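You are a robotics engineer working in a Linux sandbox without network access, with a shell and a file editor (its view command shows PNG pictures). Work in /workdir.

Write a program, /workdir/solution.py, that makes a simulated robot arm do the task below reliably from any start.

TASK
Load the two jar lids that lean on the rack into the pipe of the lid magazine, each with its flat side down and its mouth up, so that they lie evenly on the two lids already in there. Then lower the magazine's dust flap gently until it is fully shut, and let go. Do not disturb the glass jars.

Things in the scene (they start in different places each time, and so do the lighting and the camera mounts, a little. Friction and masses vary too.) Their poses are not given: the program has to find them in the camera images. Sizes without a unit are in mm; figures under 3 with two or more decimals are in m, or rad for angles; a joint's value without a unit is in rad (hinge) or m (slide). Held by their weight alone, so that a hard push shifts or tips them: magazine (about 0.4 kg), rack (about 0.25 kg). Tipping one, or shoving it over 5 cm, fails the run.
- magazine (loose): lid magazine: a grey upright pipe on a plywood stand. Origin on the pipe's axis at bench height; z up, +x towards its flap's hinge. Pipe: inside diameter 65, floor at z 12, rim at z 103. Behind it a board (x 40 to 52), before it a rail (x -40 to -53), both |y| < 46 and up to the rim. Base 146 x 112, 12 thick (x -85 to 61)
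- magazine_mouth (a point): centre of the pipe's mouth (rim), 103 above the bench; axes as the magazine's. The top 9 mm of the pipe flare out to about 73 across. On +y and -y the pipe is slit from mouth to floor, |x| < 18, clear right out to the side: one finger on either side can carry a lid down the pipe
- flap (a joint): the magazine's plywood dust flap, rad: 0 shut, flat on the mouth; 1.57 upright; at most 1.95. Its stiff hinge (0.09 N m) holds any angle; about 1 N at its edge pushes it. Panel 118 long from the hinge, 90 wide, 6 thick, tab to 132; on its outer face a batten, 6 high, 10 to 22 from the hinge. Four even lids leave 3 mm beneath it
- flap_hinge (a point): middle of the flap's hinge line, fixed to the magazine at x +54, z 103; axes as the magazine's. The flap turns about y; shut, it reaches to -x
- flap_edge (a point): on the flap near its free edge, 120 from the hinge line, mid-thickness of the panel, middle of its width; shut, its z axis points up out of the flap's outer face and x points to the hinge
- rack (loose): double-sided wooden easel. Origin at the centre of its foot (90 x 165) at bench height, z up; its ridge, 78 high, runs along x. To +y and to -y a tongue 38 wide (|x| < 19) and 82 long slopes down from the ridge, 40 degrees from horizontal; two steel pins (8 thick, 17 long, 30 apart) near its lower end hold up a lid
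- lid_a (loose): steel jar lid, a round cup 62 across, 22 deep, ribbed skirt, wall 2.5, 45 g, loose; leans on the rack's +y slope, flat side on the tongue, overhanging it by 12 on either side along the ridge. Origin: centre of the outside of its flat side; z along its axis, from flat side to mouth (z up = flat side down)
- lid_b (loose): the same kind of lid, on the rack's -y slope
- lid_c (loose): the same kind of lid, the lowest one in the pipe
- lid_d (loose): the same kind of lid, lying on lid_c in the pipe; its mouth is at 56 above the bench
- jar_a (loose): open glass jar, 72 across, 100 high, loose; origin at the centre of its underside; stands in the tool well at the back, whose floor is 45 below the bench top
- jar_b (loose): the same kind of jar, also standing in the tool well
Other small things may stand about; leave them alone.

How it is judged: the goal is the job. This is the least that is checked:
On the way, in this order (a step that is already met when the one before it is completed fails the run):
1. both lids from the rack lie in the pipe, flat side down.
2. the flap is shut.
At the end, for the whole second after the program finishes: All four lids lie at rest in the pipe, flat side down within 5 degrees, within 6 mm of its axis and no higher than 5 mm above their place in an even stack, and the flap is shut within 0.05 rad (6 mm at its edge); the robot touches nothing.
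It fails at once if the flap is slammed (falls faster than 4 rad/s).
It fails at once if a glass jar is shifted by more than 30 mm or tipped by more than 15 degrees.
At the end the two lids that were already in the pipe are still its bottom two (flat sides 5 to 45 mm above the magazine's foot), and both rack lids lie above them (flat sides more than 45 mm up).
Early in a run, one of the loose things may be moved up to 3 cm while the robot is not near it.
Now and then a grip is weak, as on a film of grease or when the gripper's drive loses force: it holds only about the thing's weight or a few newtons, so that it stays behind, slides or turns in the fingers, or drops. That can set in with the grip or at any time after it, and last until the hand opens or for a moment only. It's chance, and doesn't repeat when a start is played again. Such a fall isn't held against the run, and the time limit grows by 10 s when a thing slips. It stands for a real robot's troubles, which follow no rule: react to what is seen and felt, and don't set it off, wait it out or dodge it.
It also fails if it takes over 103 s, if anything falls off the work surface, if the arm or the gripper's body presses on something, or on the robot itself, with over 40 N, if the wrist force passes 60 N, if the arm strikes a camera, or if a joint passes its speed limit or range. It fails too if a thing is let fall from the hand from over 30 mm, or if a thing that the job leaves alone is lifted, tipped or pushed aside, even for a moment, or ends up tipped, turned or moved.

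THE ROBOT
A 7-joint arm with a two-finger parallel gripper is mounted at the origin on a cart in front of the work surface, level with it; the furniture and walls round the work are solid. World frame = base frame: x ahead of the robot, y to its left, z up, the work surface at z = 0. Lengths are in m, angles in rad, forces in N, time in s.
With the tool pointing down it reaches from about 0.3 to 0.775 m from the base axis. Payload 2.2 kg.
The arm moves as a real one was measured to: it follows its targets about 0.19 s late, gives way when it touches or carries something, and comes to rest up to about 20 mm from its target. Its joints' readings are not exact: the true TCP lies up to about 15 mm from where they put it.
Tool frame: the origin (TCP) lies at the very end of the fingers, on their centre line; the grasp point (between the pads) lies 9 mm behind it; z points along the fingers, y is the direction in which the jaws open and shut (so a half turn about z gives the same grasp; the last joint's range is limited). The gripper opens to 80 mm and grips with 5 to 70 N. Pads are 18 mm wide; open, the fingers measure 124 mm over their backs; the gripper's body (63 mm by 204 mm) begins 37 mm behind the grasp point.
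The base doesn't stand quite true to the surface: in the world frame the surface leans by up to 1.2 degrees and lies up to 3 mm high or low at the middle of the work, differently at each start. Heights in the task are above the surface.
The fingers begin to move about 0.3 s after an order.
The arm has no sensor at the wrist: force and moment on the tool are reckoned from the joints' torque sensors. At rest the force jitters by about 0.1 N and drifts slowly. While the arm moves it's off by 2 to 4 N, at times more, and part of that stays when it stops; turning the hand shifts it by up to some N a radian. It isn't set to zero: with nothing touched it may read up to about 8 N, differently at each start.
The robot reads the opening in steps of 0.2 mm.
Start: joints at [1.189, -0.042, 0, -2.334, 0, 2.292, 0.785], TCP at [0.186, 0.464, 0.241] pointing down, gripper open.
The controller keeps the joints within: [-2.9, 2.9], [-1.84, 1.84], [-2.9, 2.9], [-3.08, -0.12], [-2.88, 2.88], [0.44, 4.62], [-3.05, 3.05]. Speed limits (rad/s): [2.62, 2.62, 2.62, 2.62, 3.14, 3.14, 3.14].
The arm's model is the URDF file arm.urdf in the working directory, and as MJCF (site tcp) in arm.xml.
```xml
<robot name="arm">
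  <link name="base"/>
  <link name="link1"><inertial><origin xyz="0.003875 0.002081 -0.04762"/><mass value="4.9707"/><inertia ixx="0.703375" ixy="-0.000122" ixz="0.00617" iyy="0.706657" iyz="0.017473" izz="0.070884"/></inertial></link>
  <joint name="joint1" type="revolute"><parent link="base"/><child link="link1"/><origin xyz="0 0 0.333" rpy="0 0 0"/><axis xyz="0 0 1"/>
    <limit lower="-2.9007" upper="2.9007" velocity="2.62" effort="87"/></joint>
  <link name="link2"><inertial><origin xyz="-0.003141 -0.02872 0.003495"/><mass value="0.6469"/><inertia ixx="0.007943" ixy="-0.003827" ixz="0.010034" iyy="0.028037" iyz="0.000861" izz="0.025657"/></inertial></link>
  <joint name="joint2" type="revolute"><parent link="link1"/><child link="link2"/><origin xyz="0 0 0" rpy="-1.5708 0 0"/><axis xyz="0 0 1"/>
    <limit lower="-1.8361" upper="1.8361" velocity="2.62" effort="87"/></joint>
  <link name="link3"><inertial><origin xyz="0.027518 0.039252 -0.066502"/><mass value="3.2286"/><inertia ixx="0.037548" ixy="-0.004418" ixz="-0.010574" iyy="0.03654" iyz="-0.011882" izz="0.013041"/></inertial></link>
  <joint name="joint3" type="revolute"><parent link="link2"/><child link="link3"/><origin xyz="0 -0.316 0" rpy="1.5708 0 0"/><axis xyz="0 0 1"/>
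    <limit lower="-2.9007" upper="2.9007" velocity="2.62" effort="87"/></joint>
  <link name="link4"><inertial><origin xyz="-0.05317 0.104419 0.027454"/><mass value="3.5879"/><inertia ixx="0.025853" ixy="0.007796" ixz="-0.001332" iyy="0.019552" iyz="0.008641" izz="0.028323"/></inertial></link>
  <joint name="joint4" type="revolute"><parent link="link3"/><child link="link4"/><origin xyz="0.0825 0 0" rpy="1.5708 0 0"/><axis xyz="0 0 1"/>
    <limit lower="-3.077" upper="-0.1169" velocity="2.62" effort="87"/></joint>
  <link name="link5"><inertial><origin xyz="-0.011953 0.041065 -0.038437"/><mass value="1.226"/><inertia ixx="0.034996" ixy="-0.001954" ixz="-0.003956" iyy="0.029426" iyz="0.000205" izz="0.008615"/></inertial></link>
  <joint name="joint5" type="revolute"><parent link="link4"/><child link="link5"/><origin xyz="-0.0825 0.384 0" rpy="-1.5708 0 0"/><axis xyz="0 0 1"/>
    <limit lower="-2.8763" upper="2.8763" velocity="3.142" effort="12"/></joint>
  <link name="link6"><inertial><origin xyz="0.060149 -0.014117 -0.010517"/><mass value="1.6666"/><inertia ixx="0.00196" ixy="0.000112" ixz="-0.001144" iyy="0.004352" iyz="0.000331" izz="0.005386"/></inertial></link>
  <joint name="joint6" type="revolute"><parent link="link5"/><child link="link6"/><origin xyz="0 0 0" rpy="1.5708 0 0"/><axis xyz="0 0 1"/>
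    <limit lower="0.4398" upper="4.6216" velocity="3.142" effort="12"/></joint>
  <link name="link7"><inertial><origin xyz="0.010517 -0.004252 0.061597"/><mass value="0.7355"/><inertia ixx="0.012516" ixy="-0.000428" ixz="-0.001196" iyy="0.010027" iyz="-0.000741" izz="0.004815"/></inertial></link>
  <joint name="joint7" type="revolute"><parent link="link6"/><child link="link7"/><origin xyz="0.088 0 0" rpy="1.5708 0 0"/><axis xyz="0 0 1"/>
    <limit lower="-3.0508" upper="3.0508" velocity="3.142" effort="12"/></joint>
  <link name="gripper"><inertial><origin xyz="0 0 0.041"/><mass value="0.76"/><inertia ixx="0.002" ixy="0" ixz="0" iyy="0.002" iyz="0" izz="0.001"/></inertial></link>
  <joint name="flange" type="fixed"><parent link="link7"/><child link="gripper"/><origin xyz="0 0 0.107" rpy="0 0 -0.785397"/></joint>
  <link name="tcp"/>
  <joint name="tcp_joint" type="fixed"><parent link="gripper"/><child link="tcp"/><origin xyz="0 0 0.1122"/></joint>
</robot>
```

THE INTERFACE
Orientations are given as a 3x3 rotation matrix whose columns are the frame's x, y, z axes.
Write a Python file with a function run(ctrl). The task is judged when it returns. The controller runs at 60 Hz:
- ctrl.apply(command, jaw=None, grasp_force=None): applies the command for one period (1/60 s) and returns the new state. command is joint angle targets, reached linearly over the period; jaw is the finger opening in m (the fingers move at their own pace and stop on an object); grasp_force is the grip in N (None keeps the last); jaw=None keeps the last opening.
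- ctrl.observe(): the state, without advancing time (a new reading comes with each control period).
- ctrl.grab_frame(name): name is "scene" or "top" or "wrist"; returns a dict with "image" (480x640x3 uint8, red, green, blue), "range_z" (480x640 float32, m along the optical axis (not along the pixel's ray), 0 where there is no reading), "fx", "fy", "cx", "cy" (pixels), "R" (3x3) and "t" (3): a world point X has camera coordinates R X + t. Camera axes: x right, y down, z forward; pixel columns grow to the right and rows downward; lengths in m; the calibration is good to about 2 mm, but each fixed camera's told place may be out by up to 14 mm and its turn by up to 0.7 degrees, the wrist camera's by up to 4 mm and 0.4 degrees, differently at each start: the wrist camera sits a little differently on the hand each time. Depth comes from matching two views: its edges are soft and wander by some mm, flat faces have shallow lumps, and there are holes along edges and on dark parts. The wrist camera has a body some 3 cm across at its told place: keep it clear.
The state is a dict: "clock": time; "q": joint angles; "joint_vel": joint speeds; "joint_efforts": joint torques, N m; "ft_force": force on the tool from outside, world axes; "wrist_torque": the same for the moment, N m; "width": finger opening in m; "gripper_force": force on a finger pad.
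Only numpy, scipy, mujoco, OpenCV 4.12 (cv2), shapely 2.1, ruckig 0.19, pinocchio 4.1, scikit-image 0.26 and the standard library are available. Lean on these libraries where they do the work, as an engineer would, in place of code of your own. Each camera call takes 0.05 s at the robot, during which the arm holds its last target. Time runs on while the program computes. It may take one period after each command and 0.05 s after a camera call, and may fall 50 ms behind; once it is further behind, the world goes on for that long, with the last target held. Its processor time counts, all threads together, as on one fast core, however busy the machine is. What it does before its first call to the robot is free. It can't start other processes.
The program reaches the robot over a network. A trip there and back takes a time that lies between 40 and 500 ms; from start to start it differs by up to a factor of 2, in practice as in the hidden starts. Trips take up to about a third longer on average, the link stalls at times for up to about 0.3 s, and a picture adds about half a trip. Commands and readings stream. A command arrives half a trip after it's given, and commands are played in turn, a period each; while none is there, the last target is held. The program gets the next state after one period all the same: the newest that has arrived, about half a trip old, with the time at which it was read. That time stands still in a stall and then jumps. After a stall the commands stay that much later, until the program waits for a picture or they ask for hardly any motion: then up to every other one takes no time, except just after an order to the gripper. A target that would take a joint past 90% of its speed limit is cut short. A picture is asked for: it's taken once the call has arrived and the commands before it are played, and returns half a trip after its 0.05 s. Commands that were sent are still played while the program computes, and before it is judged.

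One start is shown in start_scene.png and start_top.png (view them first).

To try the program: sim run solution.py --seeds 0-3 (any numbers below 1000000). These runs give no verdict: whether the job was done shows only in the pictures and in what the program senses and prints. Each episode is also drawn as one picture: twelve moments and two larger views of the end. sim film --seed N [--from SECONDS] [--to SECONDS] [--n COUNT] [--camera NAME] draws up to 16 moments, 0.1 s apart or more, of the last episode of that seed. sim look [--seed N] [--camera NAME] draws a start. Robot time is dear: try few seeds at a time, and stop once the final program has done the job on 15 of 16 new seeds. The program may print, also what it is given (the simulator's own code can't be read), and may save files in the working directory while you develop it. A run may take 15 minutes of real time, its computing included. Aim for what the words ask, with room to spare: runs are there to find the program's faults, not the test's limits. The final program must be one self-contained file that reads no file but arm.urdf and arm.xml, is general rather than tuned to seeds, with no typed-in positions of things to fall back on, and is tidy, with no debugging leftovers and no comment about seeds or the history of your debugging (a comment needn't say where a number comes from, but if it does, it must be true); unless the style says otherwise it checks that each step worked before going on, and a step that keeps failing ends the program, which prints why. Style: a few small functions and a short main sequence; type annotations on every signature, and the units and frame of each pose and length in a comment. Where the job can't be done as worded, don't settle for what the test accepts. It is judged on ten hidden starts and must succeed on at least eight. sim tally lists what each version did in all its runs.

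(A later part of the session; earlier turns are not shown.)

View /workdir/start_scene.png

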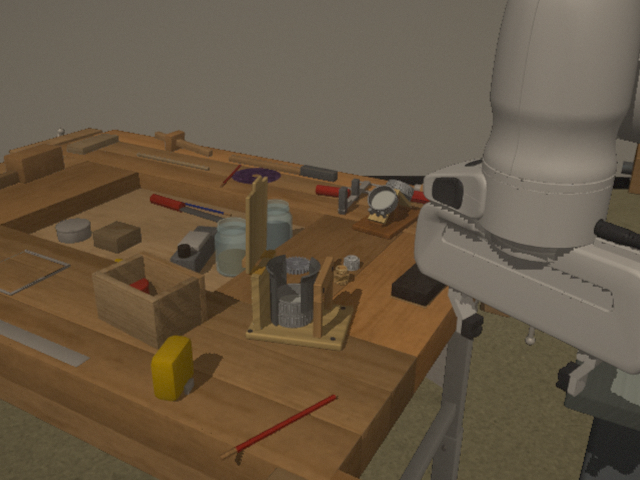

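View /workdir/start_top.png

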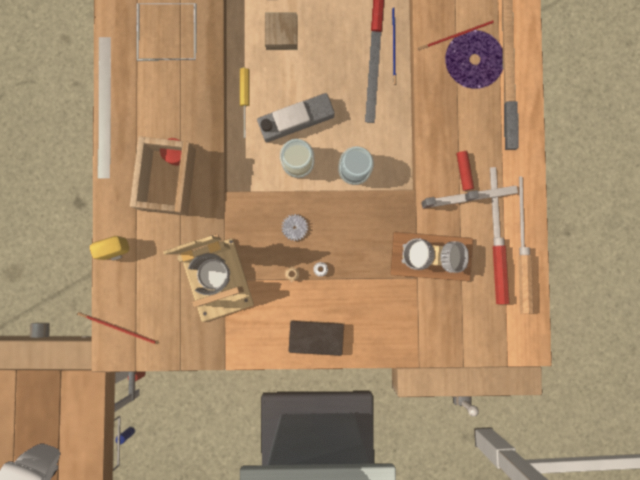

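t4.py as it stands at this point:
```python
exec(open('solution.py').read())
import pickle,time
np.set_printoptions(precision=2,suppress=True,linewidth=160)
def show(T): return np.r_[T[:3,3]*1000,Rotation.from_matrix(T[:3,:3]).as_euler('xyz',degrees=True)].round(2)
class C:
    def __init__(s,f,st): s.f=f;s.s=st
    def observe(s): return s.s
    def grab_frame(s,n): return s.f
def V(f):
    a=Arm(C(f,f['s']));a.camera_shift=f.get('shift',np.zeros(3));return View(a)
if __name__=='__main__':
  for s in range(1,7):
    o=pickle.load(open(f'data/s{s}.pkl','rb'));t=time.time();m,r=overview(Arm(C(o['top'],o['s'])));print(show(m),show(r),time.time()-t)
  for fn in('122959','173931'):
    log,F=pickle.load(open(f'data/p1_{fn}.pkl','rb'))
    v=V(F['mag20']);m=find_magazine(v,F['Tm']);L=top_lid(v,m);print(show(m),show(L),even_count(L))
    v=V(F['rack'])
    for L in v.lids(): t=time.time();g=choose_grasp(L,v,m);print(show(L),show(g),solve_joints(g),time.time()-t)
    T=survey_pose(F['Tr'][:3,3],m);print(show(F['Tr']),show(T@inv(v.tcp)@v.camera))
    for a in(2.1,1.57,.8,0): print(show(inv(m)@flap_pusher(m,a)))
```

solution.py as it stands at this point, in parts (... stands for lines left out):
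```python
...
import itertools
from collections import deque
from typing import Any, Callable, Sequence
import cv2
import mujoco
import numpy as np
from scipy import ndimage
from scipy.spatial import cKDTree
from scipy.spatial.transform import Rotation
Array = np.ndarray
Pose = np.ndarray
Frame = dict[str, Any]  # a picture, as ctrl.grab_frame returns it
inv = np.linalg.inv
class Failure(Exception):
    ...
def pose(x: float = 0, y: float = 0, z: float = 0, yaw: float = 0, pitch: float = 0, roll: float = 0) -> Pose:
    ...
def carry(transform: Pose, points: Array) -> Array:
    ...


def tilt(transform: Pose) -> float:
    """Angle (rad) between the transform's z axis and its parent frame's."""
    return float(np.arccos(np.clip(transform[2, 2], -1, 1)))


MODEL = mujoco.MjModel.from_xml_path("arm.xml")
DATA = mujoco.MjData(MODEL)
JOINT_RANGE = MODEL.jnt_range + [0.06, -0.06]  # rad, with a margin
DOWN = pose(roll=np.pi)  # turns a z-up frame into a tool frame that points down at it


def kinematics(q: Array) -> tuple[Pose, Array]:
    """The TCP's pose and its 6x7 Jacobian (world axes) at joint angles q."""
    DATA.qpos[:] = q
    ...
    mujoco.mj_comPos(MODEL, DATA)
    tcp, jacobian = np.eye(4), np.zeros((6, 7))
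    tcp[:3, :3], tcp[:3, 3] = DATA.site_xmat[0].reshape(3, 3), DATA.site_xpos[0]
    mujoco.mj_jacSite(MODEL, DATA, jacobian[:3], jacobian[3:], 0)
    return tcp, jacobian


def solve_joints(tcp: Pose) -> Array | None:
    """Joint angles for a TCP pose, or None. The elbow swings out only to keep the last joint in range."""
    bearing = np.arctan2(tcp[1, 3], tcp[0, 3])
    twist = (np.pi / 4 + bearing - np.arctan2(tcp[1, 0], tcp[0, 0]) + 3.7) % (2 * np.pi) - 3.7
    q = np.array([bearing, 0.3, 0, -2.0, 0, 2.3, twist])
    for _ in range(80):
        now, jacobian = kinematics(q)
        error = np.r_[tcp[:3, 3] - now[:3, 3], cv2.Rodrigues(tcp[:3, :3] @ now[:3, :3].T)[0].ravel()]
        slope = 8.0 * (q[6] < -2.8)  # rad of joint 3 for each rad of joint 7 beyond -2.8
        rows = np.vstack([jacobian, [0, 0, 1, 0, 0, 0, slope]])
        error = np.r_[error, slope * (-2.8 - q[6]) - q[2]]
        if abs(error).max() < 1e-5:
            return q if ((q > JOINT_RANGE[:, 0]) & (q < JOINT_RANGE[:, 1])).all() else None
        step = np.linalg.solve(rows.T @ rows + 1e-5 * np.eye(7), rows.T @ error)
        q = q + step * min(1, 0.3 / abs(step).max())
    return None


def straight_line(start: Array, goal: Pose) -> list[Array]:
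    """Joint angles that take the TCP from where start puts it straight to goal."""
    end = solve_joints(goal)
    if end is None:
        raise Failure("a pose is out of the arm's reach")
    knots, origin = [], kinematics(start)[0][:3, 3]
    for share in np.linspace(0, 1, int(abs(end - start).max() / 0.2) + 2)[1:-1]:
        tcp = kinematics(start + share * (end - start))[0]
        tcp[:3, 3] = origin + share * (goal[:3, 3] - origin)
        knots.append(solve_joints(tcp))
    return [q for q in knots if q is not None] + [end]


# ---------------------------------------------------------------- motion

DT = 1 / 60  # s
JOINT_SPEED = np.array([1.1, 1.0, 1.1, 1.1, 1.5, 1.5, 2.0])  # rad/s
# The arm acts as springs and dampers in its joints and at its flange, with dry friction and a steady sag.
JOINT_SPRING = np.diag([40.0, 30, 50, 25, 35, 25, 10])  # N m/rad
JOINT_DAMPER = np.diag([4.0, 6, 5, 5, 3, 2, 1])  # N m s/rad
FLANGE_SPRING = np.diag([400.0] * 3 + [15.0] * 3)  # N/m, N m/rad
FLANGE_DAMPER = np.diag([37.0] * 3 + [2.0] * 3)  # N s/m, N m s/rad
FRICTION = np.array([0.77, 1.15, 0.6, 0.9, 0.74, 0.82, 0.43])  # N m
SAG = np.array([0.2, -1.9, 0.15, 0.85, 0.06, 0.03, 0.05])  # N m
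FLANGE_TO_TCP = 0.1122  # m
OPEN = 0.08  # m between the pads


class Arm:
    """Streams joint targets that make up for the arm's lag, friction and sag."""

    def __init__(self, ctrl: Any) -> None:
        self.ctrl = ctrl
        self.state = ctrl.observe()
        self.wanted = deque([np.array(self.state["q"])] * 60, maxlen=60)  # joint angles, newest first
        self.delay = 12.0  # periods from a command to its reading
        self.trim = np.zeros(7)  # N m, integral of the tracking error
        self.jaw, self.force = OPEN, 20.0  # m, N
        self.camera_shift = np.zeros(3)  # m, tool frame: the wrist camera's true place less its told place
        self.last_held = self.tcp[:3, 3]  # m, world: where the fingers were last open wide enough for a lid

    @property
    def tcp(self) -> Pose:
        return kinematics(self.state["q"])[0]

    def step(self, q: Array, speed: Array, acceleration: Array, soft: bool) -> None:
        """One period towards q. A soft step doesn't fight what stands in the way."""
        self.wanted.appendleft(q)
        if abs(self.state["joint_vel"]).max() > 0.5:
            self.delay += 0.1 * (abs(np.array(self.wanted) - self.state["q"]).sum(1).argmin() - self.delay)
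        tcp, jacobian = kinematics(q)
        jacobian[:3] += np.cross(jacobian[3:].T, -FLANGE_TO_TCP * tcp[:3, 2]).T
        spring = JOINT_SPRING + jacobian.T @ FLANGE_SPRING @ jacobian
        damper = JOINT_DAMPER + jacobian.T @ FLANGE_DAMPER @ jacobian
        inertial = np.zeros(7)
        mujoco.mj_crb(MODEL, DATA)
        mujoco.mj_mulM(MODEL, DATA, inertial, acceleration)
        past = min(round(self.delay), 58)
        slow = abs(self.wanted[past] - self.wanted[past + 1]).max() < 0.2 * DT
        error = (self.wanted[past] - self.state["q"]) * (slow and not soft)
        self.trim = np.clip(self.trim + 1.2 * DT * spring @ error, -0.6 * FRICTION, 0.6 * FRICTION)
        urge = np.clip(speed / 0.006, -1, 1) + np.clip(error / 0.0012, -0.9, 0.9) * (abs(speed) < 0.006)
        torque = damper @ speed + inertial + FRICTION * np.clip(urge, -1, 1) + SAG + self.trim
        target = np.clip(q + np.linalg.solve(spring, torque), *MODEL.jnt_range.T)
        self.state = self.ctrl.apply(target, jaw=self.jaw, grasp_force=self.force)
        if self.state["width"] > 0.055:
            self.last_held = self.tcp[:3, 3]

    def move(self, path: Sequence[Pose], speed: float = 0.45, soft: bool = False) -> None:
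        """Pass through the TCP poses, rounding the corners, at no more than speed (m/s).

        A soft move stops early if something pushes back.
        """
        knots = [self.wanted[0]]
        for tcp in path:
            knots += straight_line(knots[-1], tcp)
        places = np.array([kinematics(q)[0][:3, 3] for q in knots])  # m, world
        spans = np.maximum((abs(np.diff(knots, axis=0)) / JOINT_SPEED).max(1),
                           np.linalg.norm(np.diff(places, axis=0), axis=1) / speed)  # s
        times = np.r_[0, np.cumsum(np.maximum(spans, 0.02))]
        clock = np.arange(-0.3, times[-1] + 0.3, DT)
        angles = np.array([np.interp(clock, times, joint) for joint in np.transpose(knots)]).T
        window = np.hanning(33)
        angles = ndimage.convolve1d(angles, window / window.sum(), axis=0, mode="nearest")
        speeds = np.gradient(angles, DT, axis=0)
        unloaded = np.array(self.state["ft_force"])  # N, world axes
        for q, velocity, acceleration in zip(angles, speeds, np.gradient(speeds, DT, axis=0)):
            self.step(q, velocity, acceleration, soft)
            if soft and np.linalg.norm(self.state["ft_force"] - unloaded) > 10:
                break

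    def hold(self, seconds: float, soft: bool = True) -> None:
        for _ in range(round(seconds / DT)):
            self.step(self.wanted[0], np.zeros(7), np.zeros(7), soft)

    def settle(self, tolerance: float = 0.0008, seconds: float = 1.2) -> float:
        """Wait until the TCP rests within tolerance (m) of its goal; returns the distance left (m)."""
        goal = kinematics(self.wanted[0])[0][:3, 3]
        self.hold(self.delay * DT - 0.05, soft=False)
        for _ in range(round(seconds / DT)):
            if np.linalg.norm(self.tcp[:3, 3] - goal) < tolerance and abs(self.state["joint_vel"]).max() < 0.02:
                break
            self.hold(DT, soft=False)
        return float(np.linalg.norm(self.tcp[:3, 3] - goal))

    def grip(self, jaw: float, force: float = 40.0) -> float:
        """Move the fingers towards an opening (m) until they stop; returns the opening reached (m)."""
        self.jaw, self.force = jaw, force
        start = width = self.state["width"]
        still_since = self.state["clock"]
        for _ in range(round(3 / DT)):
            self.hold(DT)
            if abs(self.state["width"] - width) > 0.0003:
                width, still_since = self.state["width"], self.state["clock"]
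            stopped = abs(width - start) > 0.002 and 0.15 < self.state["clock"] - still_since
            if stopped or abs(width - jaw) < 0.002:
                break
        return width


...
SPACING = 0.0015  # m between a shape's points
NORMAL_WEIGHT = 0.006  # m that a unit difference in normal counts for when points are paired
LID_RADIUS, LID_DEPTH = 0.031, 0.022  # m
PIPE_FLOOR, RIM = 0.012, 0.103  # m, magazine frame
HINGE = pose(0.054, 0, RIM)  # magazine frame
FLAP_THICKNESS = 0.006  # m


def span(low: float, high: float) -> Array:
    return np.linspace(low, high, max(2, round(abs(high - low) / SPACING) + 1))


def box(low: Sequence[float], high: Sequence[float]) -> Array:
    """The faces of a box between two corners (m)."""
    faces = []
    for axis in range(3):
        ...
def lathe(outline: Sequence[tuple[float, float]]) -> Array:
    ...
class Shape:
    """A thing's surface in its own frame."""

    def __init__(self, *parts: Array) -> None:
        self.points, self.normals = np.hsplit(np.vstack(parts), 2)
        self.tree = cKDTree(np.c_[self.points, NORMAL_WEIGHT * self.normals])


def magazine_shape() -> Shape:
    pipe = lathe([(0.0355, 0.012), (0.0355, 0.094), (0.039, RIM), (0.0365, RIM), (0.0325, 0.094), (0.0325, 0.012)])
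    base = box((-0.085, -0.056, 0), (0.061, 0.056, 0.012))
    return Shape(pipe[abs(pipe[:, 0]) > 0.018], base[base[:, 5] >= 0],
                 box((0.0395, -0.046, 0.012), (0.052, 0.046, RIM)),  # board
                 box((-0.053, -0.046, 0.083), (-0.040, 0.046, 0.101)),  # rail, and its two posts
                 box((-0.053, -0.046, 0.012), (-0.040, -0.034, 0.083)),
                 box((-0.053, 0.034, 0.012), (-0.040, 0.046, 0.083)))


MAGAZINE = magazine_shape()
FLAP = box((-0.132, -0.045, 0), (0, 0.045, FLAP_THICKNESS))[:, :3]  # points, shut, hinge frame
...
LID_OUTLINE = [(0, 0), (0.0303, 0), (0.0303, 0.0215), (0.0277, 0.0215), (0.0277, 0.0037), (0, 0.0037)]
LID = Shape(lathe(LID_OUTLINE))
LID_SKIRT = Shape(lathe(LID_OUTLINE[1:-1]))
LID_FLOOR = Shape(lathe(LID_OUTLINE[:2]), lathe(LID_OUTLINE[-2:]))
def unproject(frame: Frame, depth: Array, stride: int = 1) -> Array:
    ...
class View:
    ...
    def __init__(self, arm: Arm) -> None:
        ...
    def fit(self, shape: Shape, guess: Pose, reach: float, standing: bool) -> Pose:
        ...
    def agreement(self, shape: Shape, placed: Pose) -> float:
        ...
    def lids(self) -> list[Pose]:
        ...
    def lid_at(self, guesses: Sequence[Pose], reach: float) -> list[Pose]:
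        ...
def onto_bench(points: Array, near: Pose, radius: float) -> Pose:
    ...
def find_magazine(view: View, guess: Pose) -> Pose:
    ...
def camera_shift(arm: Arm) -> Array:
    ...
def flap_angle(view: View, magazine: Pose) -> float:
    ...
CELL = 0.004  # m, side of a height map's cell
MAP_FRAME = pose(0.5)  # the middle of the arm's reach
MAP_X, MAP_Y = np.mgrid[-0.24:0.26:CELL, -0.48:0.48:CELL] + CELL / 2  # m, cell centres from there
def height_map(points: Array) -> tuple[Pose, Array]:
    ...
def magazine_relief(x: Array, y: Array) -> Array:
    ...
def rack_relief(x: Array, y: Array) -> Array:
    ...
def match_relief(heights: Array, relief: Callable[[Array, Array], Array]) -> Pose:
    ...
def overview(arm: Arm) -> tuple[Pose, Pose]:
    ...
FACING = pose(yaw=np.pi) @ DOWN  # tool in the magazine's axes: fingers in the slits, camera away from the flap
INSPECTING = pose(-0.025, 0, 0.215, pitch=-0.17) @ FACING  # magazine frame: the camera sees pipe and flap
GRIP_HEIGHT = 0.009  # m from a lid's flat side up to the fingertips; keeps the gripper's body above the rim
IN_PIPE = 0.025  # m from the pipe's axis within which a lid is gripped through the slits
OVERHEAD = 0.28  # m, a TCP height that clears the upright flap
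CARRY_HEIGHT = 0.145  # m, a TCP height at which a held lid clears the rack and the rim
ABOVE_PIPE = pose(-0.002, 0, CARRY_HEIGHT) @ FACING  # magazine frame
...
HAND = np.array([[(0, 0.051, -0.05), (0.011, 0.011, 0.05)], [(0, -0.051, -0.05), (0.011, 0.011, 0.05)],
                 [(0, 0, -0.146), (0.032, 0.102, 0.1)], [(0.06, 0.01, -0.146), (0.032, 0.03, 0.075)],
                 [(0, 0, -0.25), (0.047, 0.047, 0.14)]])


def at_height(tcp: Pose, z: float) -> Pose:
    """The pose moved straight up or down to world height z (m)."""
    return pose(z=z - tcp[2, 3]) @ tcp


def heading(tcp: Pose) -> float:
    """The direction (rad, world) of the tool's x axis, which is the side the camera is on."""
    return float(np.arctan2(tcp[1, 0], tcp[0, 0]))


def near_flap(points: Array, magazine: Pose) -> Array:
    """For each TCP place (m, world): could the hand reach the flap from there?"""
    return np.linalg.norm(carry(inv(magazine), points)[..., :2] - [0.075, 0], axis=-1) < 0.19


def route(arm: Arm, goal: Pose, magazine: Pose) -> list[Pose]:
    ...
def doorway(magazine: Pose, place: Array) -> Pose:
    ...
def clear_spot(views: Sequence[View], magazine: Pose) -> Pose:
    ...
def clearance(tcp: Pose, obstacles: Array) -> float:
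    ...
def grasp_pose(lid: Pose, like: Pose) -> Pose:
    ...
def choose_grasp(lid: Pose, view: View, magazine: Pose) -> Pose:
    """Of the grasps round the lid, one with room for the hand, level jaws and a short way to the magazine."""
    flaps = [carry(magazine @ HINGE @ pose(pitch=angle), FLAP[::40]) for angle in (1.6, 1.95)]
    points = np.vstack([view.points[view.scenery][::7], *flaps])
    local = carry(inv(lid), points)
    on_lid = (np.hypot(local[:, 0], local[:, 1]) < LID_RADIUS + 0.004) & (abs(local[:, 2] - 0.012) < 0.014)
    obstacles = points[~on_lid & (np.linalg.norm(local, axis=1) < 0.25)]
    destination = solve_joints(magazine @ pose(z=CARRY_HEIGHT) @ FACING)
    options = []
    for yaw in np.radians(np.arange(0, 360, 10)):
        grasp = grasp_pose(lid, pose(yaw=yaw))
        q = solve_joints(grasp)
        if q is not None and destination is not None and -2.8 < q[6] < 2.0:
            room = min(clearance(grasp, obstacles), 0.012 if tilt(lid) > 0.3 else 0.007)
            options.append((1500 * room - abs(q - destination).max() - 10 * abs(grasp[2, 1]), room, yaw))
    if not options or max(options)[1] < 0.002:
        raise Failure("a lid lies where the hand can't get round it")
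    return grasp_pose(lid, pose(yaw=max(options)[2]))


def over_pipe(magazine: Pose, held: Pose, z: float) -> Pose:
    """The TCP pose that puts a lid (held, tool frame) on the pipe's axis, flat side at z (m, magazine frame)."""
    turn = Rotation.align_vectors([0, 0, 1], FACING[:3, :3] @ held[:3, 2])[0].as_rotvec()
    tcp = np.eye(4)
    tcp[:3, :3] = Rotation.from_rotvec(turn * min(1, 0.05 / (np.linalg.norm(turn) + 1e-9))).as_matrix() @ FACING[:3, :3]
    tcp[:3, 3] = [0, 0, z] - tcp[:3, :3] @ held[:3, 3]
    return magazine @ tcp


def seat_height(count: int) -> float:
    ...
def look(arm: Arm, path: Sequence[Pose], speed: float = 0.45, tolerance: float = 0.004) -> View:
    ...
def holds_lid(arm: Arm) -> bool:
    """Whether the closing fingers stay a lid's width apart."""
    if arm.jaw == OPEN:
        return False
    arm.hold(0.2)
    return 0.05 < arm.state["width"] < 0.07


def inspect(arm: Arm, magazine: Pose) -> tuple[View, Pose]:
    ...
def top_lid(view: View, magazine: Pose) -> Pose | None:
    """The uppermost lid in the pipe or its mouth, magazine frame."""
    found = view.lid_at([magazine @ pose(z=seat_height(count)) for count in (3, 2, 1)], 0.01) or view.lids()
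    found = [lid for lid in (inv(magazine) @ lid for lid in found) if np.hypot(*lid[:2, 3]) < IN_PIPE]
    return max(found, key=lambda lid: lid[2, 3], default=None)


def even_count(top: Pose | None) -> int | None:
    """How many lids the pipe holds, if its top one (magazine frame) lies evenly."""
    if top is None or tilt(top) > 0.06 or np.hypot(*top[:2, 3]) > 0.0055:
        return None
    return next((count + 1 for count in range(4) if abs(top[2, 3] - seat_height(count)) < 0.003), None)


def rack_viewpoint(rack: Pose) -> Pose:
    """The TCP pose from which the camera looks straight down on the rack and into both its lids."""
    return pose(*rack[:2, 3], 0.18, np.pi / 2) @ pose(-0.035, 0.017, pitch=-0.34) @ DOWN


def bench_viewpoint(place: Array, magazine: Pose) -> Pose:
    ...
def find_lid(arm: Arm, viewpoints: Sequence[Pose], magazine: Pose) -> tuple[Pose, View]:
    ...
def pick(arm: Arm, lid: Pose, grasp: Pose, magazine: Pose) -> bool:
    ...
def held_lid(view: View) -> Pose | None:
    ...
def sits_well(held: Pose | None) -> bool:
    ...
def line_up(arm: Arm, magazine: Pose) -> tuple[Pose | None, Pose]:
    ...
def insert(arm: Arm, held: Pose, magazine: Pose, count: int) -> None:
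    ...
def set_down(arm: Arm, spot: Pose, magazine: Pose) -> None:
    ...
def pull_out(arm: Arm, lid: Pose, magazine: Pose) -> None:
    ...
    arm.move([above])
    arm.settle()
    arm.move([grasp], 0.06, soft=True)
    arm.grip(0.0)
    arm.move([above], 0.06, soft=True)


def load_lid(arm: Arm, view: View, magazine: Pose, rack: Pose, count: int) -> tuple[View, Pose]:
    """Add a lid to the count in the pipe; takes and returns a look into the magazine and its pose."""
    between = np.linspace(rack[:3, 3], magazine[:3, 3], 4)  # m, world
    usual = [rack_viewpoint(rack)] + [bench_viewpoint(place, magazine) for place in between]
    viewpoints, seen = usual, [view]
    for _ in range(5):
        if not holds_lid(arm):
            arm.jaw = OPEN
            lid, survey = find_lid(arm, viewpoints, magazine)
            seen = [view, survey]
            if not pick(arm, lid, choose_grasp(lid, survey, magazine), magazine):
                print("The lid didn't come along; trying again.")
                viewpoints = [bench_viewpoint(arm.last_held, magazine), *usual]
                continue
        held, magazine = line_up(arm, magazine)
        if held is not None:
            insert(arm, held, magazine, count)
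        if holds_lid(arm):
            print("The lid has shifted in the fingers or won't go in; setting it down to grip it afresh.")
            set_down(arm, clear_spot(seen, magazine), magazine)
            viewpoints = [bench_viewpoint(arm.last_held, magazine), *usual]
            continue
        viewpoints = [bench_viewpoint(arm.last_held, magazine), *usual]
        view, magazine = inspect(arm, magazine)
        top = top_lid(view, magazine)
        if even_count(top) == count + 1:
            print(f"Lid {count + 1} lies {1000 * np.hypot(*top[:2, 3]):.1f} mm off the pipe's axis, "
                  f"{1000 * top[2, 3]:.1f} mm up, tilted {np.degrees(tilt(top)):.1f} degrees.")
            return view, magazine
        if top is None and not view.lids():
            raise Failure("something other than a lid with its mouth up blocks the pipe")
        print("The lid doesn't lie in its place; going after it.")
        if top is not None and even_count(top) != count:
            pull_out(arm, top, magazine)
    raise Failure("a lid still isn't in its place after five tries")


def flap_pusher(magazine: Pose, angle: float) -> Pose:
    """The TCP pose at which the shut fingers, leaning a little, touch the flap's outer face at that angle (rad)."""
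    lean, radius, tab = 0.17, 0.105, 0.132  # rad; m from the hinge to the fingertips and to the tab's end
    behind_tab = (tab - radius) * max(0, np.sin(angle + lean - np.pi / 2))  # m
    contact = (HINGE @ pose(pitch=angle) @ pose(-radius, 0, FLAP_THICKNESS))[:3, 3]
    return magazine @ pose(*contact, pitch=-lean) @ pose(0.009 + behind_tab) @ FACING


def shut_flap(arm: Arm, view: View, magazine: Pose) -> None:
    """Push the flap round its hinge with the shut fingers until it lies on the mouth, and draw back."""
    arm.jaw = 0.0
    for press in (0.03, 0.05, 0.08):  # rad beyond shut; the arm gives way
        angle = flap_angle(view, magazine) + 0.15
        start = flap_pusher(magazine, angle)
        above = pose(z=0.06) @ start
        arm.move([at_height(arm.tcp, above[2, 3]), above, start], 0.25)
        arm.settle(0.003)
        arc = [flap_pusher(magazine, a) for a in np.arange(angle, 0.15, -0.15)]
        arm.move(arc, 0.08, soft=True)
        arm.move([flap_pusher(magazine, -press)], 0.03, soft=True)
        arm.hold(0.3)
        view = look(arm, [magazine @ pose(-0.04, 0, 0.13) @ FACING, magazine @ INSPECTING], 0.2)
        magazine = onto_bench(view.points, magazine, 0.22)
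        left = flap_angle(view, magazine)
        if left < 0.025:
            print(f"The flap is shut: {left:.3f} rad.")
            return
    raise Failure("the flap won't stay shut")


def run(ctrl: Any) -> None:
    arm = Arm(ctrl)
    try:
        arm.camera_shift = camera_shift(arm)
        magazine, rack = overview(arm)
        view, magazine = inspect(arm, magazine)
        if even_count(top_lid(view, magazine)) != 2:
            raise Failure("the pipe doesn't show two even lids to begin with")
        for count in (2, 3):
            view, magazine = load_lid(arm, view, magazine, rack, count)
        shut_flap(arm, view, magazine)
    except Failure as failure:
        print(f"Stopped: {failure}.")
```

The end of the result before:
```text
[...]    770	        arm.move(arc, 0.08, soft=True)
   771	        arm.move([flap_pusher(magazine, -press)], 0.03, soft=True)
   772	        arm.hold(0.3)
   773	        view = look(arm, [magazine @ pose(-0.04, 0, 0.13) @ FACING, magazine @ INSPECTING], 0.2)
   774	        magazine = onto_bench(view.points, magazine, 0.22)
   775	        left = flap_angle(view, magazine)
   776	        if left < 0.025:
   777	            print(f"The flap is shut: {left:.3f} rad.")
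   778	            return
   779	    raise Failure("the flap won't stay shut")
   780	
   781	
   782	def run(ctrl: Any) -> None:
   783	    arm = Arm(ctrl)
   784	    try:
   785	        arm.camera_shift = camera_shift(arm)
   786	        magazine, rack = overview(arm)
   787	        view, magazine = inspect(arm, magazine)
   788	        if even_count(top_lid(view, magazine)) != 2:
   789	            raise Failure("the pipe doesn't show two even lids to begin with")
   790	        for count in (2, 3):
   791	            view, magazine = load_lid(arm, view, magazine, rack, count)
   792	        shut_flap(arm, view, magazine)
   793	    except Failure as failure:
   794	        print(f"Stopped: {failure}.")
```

```bash
cd /workdir; python3 - <<'E'
s=open('solution.py').read()
def rep(a,b):
    global s
    assert a in s,a
    s=s.replace(a,b)
rep('''        tcp = kinematics(start + share * (end - start))[0]
        tcp[:3, 3] = origin + share * (goal[:3, 3] - origin)
        knots.append(solve_joints(tcp))
    return [q for q in knots if q is not None] + [end]''','''        blend = start + share * (end - start)
        tcp = kinematics(blend)[0]
        tcp[:3, 3] = origin + share * (goal[:3, 3] - origin)
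        q = solve_joints(tcp)
        if q is not None and abs(q - blend).max() < 1:
            knots.append(q)
    return knots + [end]''')
rep("soft: bool = False) -> None:","soft: bool = False) -> bool:")
rep("A soft move stops early if something pushes back.","A soft move stops early, and returns False, if something pushes back with over 10 N.")
rep("> 10:\n                break\n","> 10:\n                return False\n        return True\n")
rep('''    def hold(self, seconds: float, soft: bool = True) -> None:
''','''    def hold(self, seconds: float, soft: bool = True) -> None:
        """Keep the last goal for a time (s)."""
''')
rep('''    def tcp(self) -> Pose:
''','''    def tcp(self) -> Pose:
        """Where the joints' readings put the TCP."""
''')
rep('''        """One period towards q. A soft step doesn't fight what stands in the way."""''','''        """One period towards joint angles q (rad; rad/s, rad/s^2). A soft step doesn't fight what is in the way."""''')
rep('''def span(low: float, high: float) -> Array:
''','''def span(low: float, high: float) -> Array:
    """Values from low to high (m), about SPACING apart."""
''')
rep('''def magazine_shape() -> Shape:
''','''def magazine_shape() -> Shape:
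    """The magazine without its flap (m, magazine frame)."""
''')
rep('''    def grip(self, jaw: float, force: float = 40.0) -> float:
        """Move the fingers towards an opening (m) until they stop; returns the opening reached (m)."""
        self.jaw, self.force = jaw, force''','''    def grip(self, jaw: float) -> None:
        """Move the fingers towards an opening (m) until they stop."""
        self.jaw, self.force = jaw, GRIP_FORCE''')
rep("                break\n        return width\n","                break\n")
rep("OPEN = 0.08  # m between the pads","OPEN = 0.08  # m between the pads\nGRIP_FORCE = 40.0  # N");rep("OPEN, 20.0  #","OPEN, GRIP_FORCE  #")
rep('''    tcp = np.eye(4)
    tcp[:3, :3] = Rotation.from_rotvec(turn * min(1, 0.05 / (np.linalg.norm(turn) + 1e-9))).as_matrix() @ FACING[:3, :3]''','''    turn *= min(1, 0.05 / (np.linalg.norm(turn) + 1e-9))  # rad: all that the slits leave room for
    tcp = np.eye(4)
    tcp[:3, :3] = Rotation.from_rotvec(turn).as_matrix() @ FACING[:3, :3]''')
rep("solve_joints(magazine @ pose(z=CARRY_HEIGHT) @ FACING)","solve_joints(magazine @ ABOVE_PIPE)")
a=s.index("def even_count(");b=s.index("def rack_viewpoint")
s=s[:a]+'''def lies_evenly(lid: Pose | None, count: int) -> bool:
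    """Whether a lid (magazine frame) lies flat and central on count others."""
    return (lid is not None and tilt(lid) < 0.06 and np.hypot(*lid[:2, 3]) < 0.0055
            and abs(lid[2, 3] - seat_height(count)) < 0.003)


def first_look(arm: Arm, magazine: Pose) -> tuple[View, Pose]:
    """Measure the magazine from its rough pose, and make sure that it holds two lids."""
    for _ in range(3):
        view, magazine = inspect(arm, magazine)
        top = top_lid(view, magazine)
        if top is not None and abs(top[2, 3] - seat_height(1)) < 0.006:
            return view, magazine
    raise Failure("the pipe doesn't show two lids to begin with")


'''+s[b:]
rep('''        view, magazine = inspect(arm, magazine)
        if even_count(top_lid(view, magazine)) != 2:
            raise Failure("the pipe doesn't show two even lids to begin with")
''','''        view, magazine = first_look(arm, magazine)
''')
a=s.index("def load_lid(");b=s.index("def flap_pusher")
s=s[:a]+'''def fetch(arm: Arm, magazine: Pose, rack: Pose, astray: bool) -> View:
    """Find a lid and lift it; returns the picture it was found in. One astray is sought where it was last held."""
    between = np.linspace(rack[:3, 3], magazine[:3, 3], 4)  # m, world
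    usual = [rack_viewpoint(rack)] + [bench_viewpoint(place, magazine) for place in between]
    for _ in range(4):
        viewpoints = [bench_viewpoint(arm.last_held, magazine), *usual] if astray else usual
        arm.jaw = OPEN
        lid, view = find_lid(arm, viewpoints, magazine)
        if pick(arm, lid, choose_grasp(lid, view, magazine), magazine):
            return view
        print("The lid didn't come along; trying again.")
        astray = True
    raise Failure("the lid keeps staying behind")


def load_lid(arm: Arm, view: View, magazine: Pose, rack: Pose, count: int) -> tuple[View, Pose]:
    """Add a lid to the count in the pipe; takes and returns a look into the magazine and its pose."""
    for attempt in range(4):
        if not holds_lid(arm):
            survey = fetch(arm, magazine, rack, astray=attempt > 0)
        held, magazine = line_up(arm, magazine)
        if held is not None:
            insert(arm, held, magazine, count)
        if holds_lid(arm):
            print("The lid has shifted in the fingers or won't go in; setting it down to grip it afresh.")
            set_down(arm, clear_spot([view, survey], magazine), magazine)
            continue
        view, magazine = inspect(arm, magazine)
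        top = top_lid(view, magazine)
        if lies_evenly(top, count):
            print(f"Lid {count + 1} lies {1000 * np.hypot(*top[:2, 3]):.1f} mm off the pipe's axis, "
                  f"{1000 * top[2, 3]:.1f} mm up, tilted {np.degrees(tilt(top)):.1f} degrees.")
            return view, magazine
        if top is None and not view.lids():
            raise Failure("something other than a lid with its mouth up blocks the pipe")
        print("The lid doesn't lie in its place; going after it.")
        if top is not None and top[2, 3] > seat_height(count) - 0.01:
            pull_out(arm, top, magazine)
    raise Failure("a lid still isn't in its place after four tries")


'''+s[b:]
rep('''        arm.move(arc, 0.08, soft=True)
        arm.move([flap_pusher(magazine, -press)], 0.03, soft=True)
        arm.hold(0.3)
        view = look(arm, [magazine @ pose(-0.04, 0, 0.13) @ FACING, magazine @ INSPECTING], 0.2)
''','''        if arm.move(arc, 0.08, soft=True):
            arm.move([flap_pusher(magazine, -press)], 0.03, soft=True)
            arm.hold(0.3)
            view = look(arm, [flap_pusher(magazine, 0.2), magazine @ INSPECTING], 0.2)
        else:
            view = look(arm, route(arm, magazine @ INSPECTING, magazine), 0.2)
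''')
rep('''def run(ctrl: Any) -> None:
''','''def run(ctrl: Any) -> None:
    """Do the job, or print why it can't go on."""
''')
open('solution.py','w').write(s)
E
awk 'length>120{print FILENAME": "FNR}' solution.py
cat > t10.py <<'E'
from t4 import *
bad=0;n=0;worst=0
for x,y,yaw in itertools.product((.47,.55,.62),(-.29,-.16,.16,.29),(-.6,-.3,0,.3,.6)):
    m=pose(x,y,0,yaw);P=dict(insp=m@INSPECTING,over=at_height(m@INSPECTING,.28),door=doorway(m,np.array([.5,-y,0])),seat=m@pose(z=.065)@FACING,up=pose(z=.06)@flap_pusher(m,2.07),st=flap_pusher(m,2.07),shut=flap_pusher(m,-.03),bv=bench_viewpoint(np.array([.55,-y,0]),m),bv2=bench_viewpoint(m[:3,3],m))
    q={k:solve_joints(T) for k,T in P.items()};f=[k for k in q if q[k] is None or q[k][6]>0];n+=1
    if f: print(x,y,yaw,'r %.2f'%np.hypot(x,y),f)
    worst=max(worst,max(v[2] for v in q.values() if v is not None))
print(n,worst)
E
python3 t10.py
```

```text
0.47 -0.29 0 r 0.55 ['over']
0.47 -0.29 0.3 r 0.55 ['over', 'door']
0.47 -0.29 0.6 r 0.55 ['insp', 'over', 'door']
0.47 -0.16 0 r 0.50 ['insp', 'bv2']
0.47 -0.16 0.3 r 0.50 ['insp', 'over', 'bv2']
0.47 -0.16 0.6 r 0.50 ['insp', 'over', 'door', 'bv2']
0.55 -0.16 0.3 r 0.57 ['over']
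0.55 -0.16 0.6 r 0.57 ['over', 'door']
60 1.5261644015797924
```

```bash
cd /workdir; python3 - <<'E'
s=open('solution.py').read()
a=s.index("def solve_joints(");b=s.index("def straight_line")
s=s[:a]+'''def refine_joints(tcp: Pose, q: Array) -> Array | None:
    """Joint angles for a TCP pose by Newton steps from q, joint 3 held; None if they don't converge."""
    for _ in range(60):
        now, jacobian = kinematics(q)
        error = np.r_[tcp[:3, 3] - now[:3, 3], Rotation.from_matrix(tcp[:3, :3] @ now[:3, :3].T).as_rotvec()]
        if abs(error).max() < 2e-5:
            return q
        jacobian[:, 2] = 0
        step = np.linalg.solve(jacobian.T @ jacobian + 1e-5 * np.eye(7), jacobian.T @ error)
        q = q + step * min(1, 0.3 / abs(step).max())
    return None


def solve_joints(tcp: Pose) -> Array | None:
    """Joint angles for a TCP pose, or None.

    Near joint 7's lower limit the elbow swings out to relieve it. Where that isn't enough (high up
    and close to the base), the hand is left a little short of its turn about its own axis.
    """
    bearing = np.arctan2(tcp[1, 3], tcp[0, 3])
    twist = (np.pi / 4 + bearing - heading(tcp) + 3.8) % (2 * np.pi) - 3.8
    q = refine_joints(tcp, np.array([bearing, 0.3, 0, -2.0, 0, 2.3, twist]))
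    if q is not None and q[6] < -2.85:
        swing = min(1.1, (-2.85 - q[6]) / (1.25 * max(q[1], 0.1))) * np.clip(q[1] / 0.2, 0, 1)
        q = refine_joints(tcp, q + [-swing, 0, swing, 0, 0, 0, 0])
    if q is None:
        return None
    q[6] = max(q[6], JOINT_RANGE[6, 0])
    return q if ((q >= JOINT_RANGE[:, 0]) & (q <= JOINT_RANGE[:, 1])).all() else None


'''+s[b:]
a=s.index("def heading(");b=s.index("def near_flap");h=s[a:b];s=s[:a]+s[b:]
s=s.replace("MODEL = mujoco",h+"MODEL = mujoco",1).replace("jnt_range + [0.06, -0.06]","jnt_range + [0.08, -0.08]")
open('solution.py','w').write(s)
E
cat > t10.py <<'E'
from t4 import *
for x,y,yaw in itertools.product((.47,.52,.57,.62),(-.29,-.22,-.16,.16,.29),(-.6,-.3,0,.3,.45,.6)):
    m=pose(x,y,0,yaw);P=dict(insp=m@INSPECTING,over=at_height(m@INSPECTING,.28),door=doorway(m,np.array([.5,-y,0])),ab=m@ABOVE_PIPE,seat=m@pose(z=.065)@FACING,up=pose(z=.06)@flap_pusher(m,2.07),st=flap_pusher(m,2.07),mid=flap_pusher(m,.8),shut=flap_pusher(m,-.03),bv=bench_viewpoint(np.array([.55,-y,0]),m),bv2=bench_viewpoint(m[:3,3],m))
    q={k:solve_joints(T) for k,T in P.items()};f=[k for k in q if q[k] is None or q[k][6]>0]
    d={k:round(np.degrees(heading(inv(P[k])@kinematics(q[k])[0]))) for k in q if k not in f};d={k:v for k,v in d.items() if abs(v)>1}
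    if f or d: print(x,y,yaw,'FAIL' if f else '',f,d,q['seat'])
E
python3 t10.py
```

```text
0.47 -0.29 0  [] {'insp': 6, 'over': 4, 'bv2': 10} [-0.67  0.44  0.11 -2.21 -0.1   2.65 -2.84]
0.47 -0.29 0.3  [] {'insp': 25, 'over': 24, 'door': 4, 'mid': 15, 'bv2': 30} [-1.23  0.56  0.65 -2.17 -0.62  2.55 -2.79]
0.47 -0.29 0.45  [] {'insp': 34, 'over': 34, 'door': 16, 'mid': 23, 'bv2': 38} [-1.5   0.73  0.92 -2.14 -0.91  2.41 -2.76]
0.47 -0.29 0.6  [] {'insp': 42, 'over': 43, 'door': 29, 'ab': 3, 'up': 8, 'mid': 30, 'shut': 9, 'bv2': 45} [-1.64  0.92  1.1  -2.12 -1.13  2.24 -2.81]
0.47 -0.22 0.3  [] {'insp': 20, 'over': 17, 'mid': 18, 'bv2': 24} [-1.    0.44  0.52 -2.31 -0.47  2.65 -2.77]
0.47 -0.22 0.45  [] {'insp': 30, 'over': 27, 'door': 6, 'mid': 27, 'bv2': 34} [-1.34  0.58  0.84 -2.27 -0.8   2.53 -2.7 ]
0.47 -0.22 0.6  [] {'insp': 39, 'over': 36, 'door': 18, 'ab': 5, 'up': 11, 'mid': 36, 'shut': 6, 'bv2': 43} [-1.58  0.83  1.1  -2.23 -1.11  2.32 -2.67]
0.47 -0.16 0.3  [] {'insp': 12, 'over': 10, 'mid': 12, 'shut': 7, 'bv2': 16} [-0.69  0.35  0.32 -2.4  -0.27  2.72 -2.79]
0.47 -0.16 0.45  [] {'insp': 23, 'over': 20, 'mid': 22, 'shut': 15, 'bv2': 27} [-1.08  0.45  0.68 -2.37 -0.61  2.65 -2.7 ]
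0.47 -0.16 0.6  [] {'insp': 32, 'over': 30, 'door': 9, 'ab': 10, 'up': 10, 'mid': 32, 'shut': 22, 'bv2': 37} [-1.45  0.7   1.04 -2.32 -1.03  2.43 -2.59]
0.47 0.16 0.3  [] {'bv': 10} [ 0.33  0.33  0.   -2.4  -0.    2.74 -2.33]
0.47 0.16 0.45  [] {'bv': 19} [ 0.33  0.33  0.   -2.4  -0.    2.74 -2.48]
0.47 0.16 0.6  [] {'bv': 27} [ 0.33  0.33  0.   -2.4  -0.    2.74 -2.63]
0.47 0.29 0.45  [] {'bv': 8} [ 0.55  0.44  0.   -2.21 -0.    2.65 -2.25]
0.47 0.29 0.6  [] {'bv': 16} [ 0.55  0.44  0.   -2.21 -0.    2.65 -2.4 ]
0.52 -0.29 0.3  [] {'insp': 9, 'over': 19, 'bv2': 15} [-0.99  0.6   0.47 -2.02 -0.46  2.52 -2.86]
0.52 -0.29 0.45  [] {'insp': 16, 'over': 28, 'door': 13, 'mid': 3, 'bv2': 19} [-1.2   0.69  0.7  -2.   -0.69  2.44 -2.87]
0.52 -0.29 0.6  [] {'insp': 21, 'over': 35, 'door': 25, 'mid': 12, 'shut': 4, 'bv2': 22} [-1.4   0.84  0.93 -1.98 -0.94  2.31 -2.88]
0.52 -0.22 0.3  [] {'insp': 14, 'over': 14, 'bv2': 19} [-0.77  0.5   0.35 -2.15 -0.33  2.6  -2.83]
0.52 -0.22 0.45  [] {'insp': 23, 'over': 24, 'door': 4, 'mid': 7, 'bv2': 27} [-1.03  0.58  0.61 -2.13 -0.58  2.54 -2.81]
0.52 -0.22 0.6  [] {'insp': 31, 'over': 33, 'door': 16, 'mid': 15, 'bv2': 35} [-1.28  0.72  0.87 -2.1  -0.86  2.42 -2.8 ]
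0.52 -0.16 0.3  [] {'insp': 10, 'over': 8, 'mid': 3, 'bv2': 13} [-0.51  0.43  0.2  -2.23 -0.18  2.65 -2.83]
0.52 -0.16 0.45  [] {'insp': 20, 'over': 18, 'mid': 12, 'bv2': 24} [-0.81  0.49  0.48 -2.22 -0.44  2.61 -2.8 ]
0.52 -0.16 0.6  [] {'insp': 29, 'over': 27, 'door': 7, 'mid': 21, 'bv2': 33} [-1.1   0.6   0.76 -2.19 -0.73  2.52 -2.76]
0.52 0.16 0.3  [] {'bv': 10} [ 0.3   0.43  0.   -2.24 -0.    2.66 -2.36]
0.52 0.16 0.45  [] {'bv': 19} [ 0.3   0.43  0.   -2.24 -0.    2.66 -2.51]
0.52 0.16 0.6  [] {'bv': 27} [ 0.3   0.43  0.   -2.24 -0.    2.66 -2.66]
0.52 0.29 0.45  [] {'bv': 8} [ 0.51  0.53  0.   -2.04 -0.    2.57 -2.3 ]
0.52 0.29 0.6  [] {'bv': 16} [ 0.51  0.53  0.   -2.04 -0.    2.57 -2.45]
0.57 -0.29 0.45  [] {'insp': 2, 'over': 9, 'door': 8, 'up': 3, 'st': 3, 'bv2': 4} [-0.98  0.73  0.54 -1.83 -0.54  2.41 -2.94]
0.57 -0.29 0.6  [] {'insp': 11, 'over': 18, 'door': 21, 'up': 5, 'st': 5, 'mid': 6, 'bv2': 13} [-1.14  0.81  0.73 -1.82 -0.74  2.33 -2.97]
0.57 -0.22 0.3  [] {'over': 8} [-0.61  0.58  0.25 -1.97 -0.24  2.53 -2.87]
0.57 -0.22 0.45  [] {'over': 16, 'door': 2, 'bv2': 5} [-0.82  0.63  0.46 -1.96 -0.45  2.49 -2.88]
0.57 -0.22 0.6  [] {'insp': 9, 'over': 24, 'door': 14, 'bv2': 12} [-1.02  0.71  0.67 -1.94 -0.66  2.42 -2.9 ]
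0.57 -0.16 0.3  [] {'over': 5, 'bv2': 4} [-0.4   0.53  0.12 -2.05 -0.11  2.58 -2.85]
0.57 -0.16 0.45  [] {'insp': 7, 'over': 14, 'bv2': 13} [-0.63  0.56  0.35 -2.05 -0.33  2.55 -2.86]
0.57 -0.16 0.6  [] {'insp': 14, 'over': 23, 'door': 6, 'bv2': 19} [-0.86  0.63  0.58 -2.03 -0.56  2.49 -2.86]
0.57 0.16 0.3  [] {'bv': 10} [ 0.27  0.52  0.   -2.06 -0.    2.58 -2.38]
0.57 0.16 0.45  [] {'bv': 19} [ 0.27  0.52  0.   -2.06 -0.    2.58 -2.53]
0.57 0.16 0.6  [] {'bv': 27} [ 0.27  0.52  0.   -2.06 -0.    2.58 -2.68]
0.57 0.29 0.45  [] {'bv': 8} [ 0.47  0.63  0.   -1.86 -0.    2.49 -2.34]
0.57 0.29 0.6  [] {'bv': 16} [ 0.47  0.63  0.   -1.86 -0.    2.49 -2.49]
0.62 -0.29 0.45  [] {'ab': 2, 'seat': 2, 'up': 5, 'st': 5} [-0.8   0.8   0.42 -1.63 -0.43  2.34 -2.97]
0.62 -0.29 0.6  [] {'insp': 6, 'over': 10, 'door': 6, 'ab': 6, 'seat': 5, 'up': 9, 'st': 9, 'mid': 2, 'bv2': 8} [-0.93  0.86  0.58 -1.62 -0.59  2.3  -2.97]
0.62 -0.22 0.6  [] {'insp': 2, 'over': 8, 'door': 7, 'up': 5, 'st': 5, 'bv2': 3} [-0.82  0.77  0.53 -1.75 -0.53  2.37 -2.97]
0.62 -0.16 0.6  [] {'over': 5, 'door': 2, 'up': 2, 'st': 2} [-0.68  0.7   0.45 -1.84 -0.45  2.43 -2.93]
0.62 0.16 0.3  [] {'bv': 10} [ 0.25  0.63  0.   -1.86 -0.    2.49 -2.4 ]
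0.62 0.16 0.45  [] {'bv': 19} [ 0.25  0.63  0.   -1.86 -0.    2.49 -2.55]
0.62 0.16 0.6  [] {'bv': 27} [ 0.25  0.63  0.   -1.86 -0.    2.49 -2.7 ]
0.62 0.29 0.45  [] {'bv': 8} [ 0.44  0.74  0.   -1.65 -0.    2.39 -2.37]
0.62 0.29 0.6  [] {'bv': 16} [ 0.44  0.74  0.   -1.65 -0.    2.39 -2.52]
```

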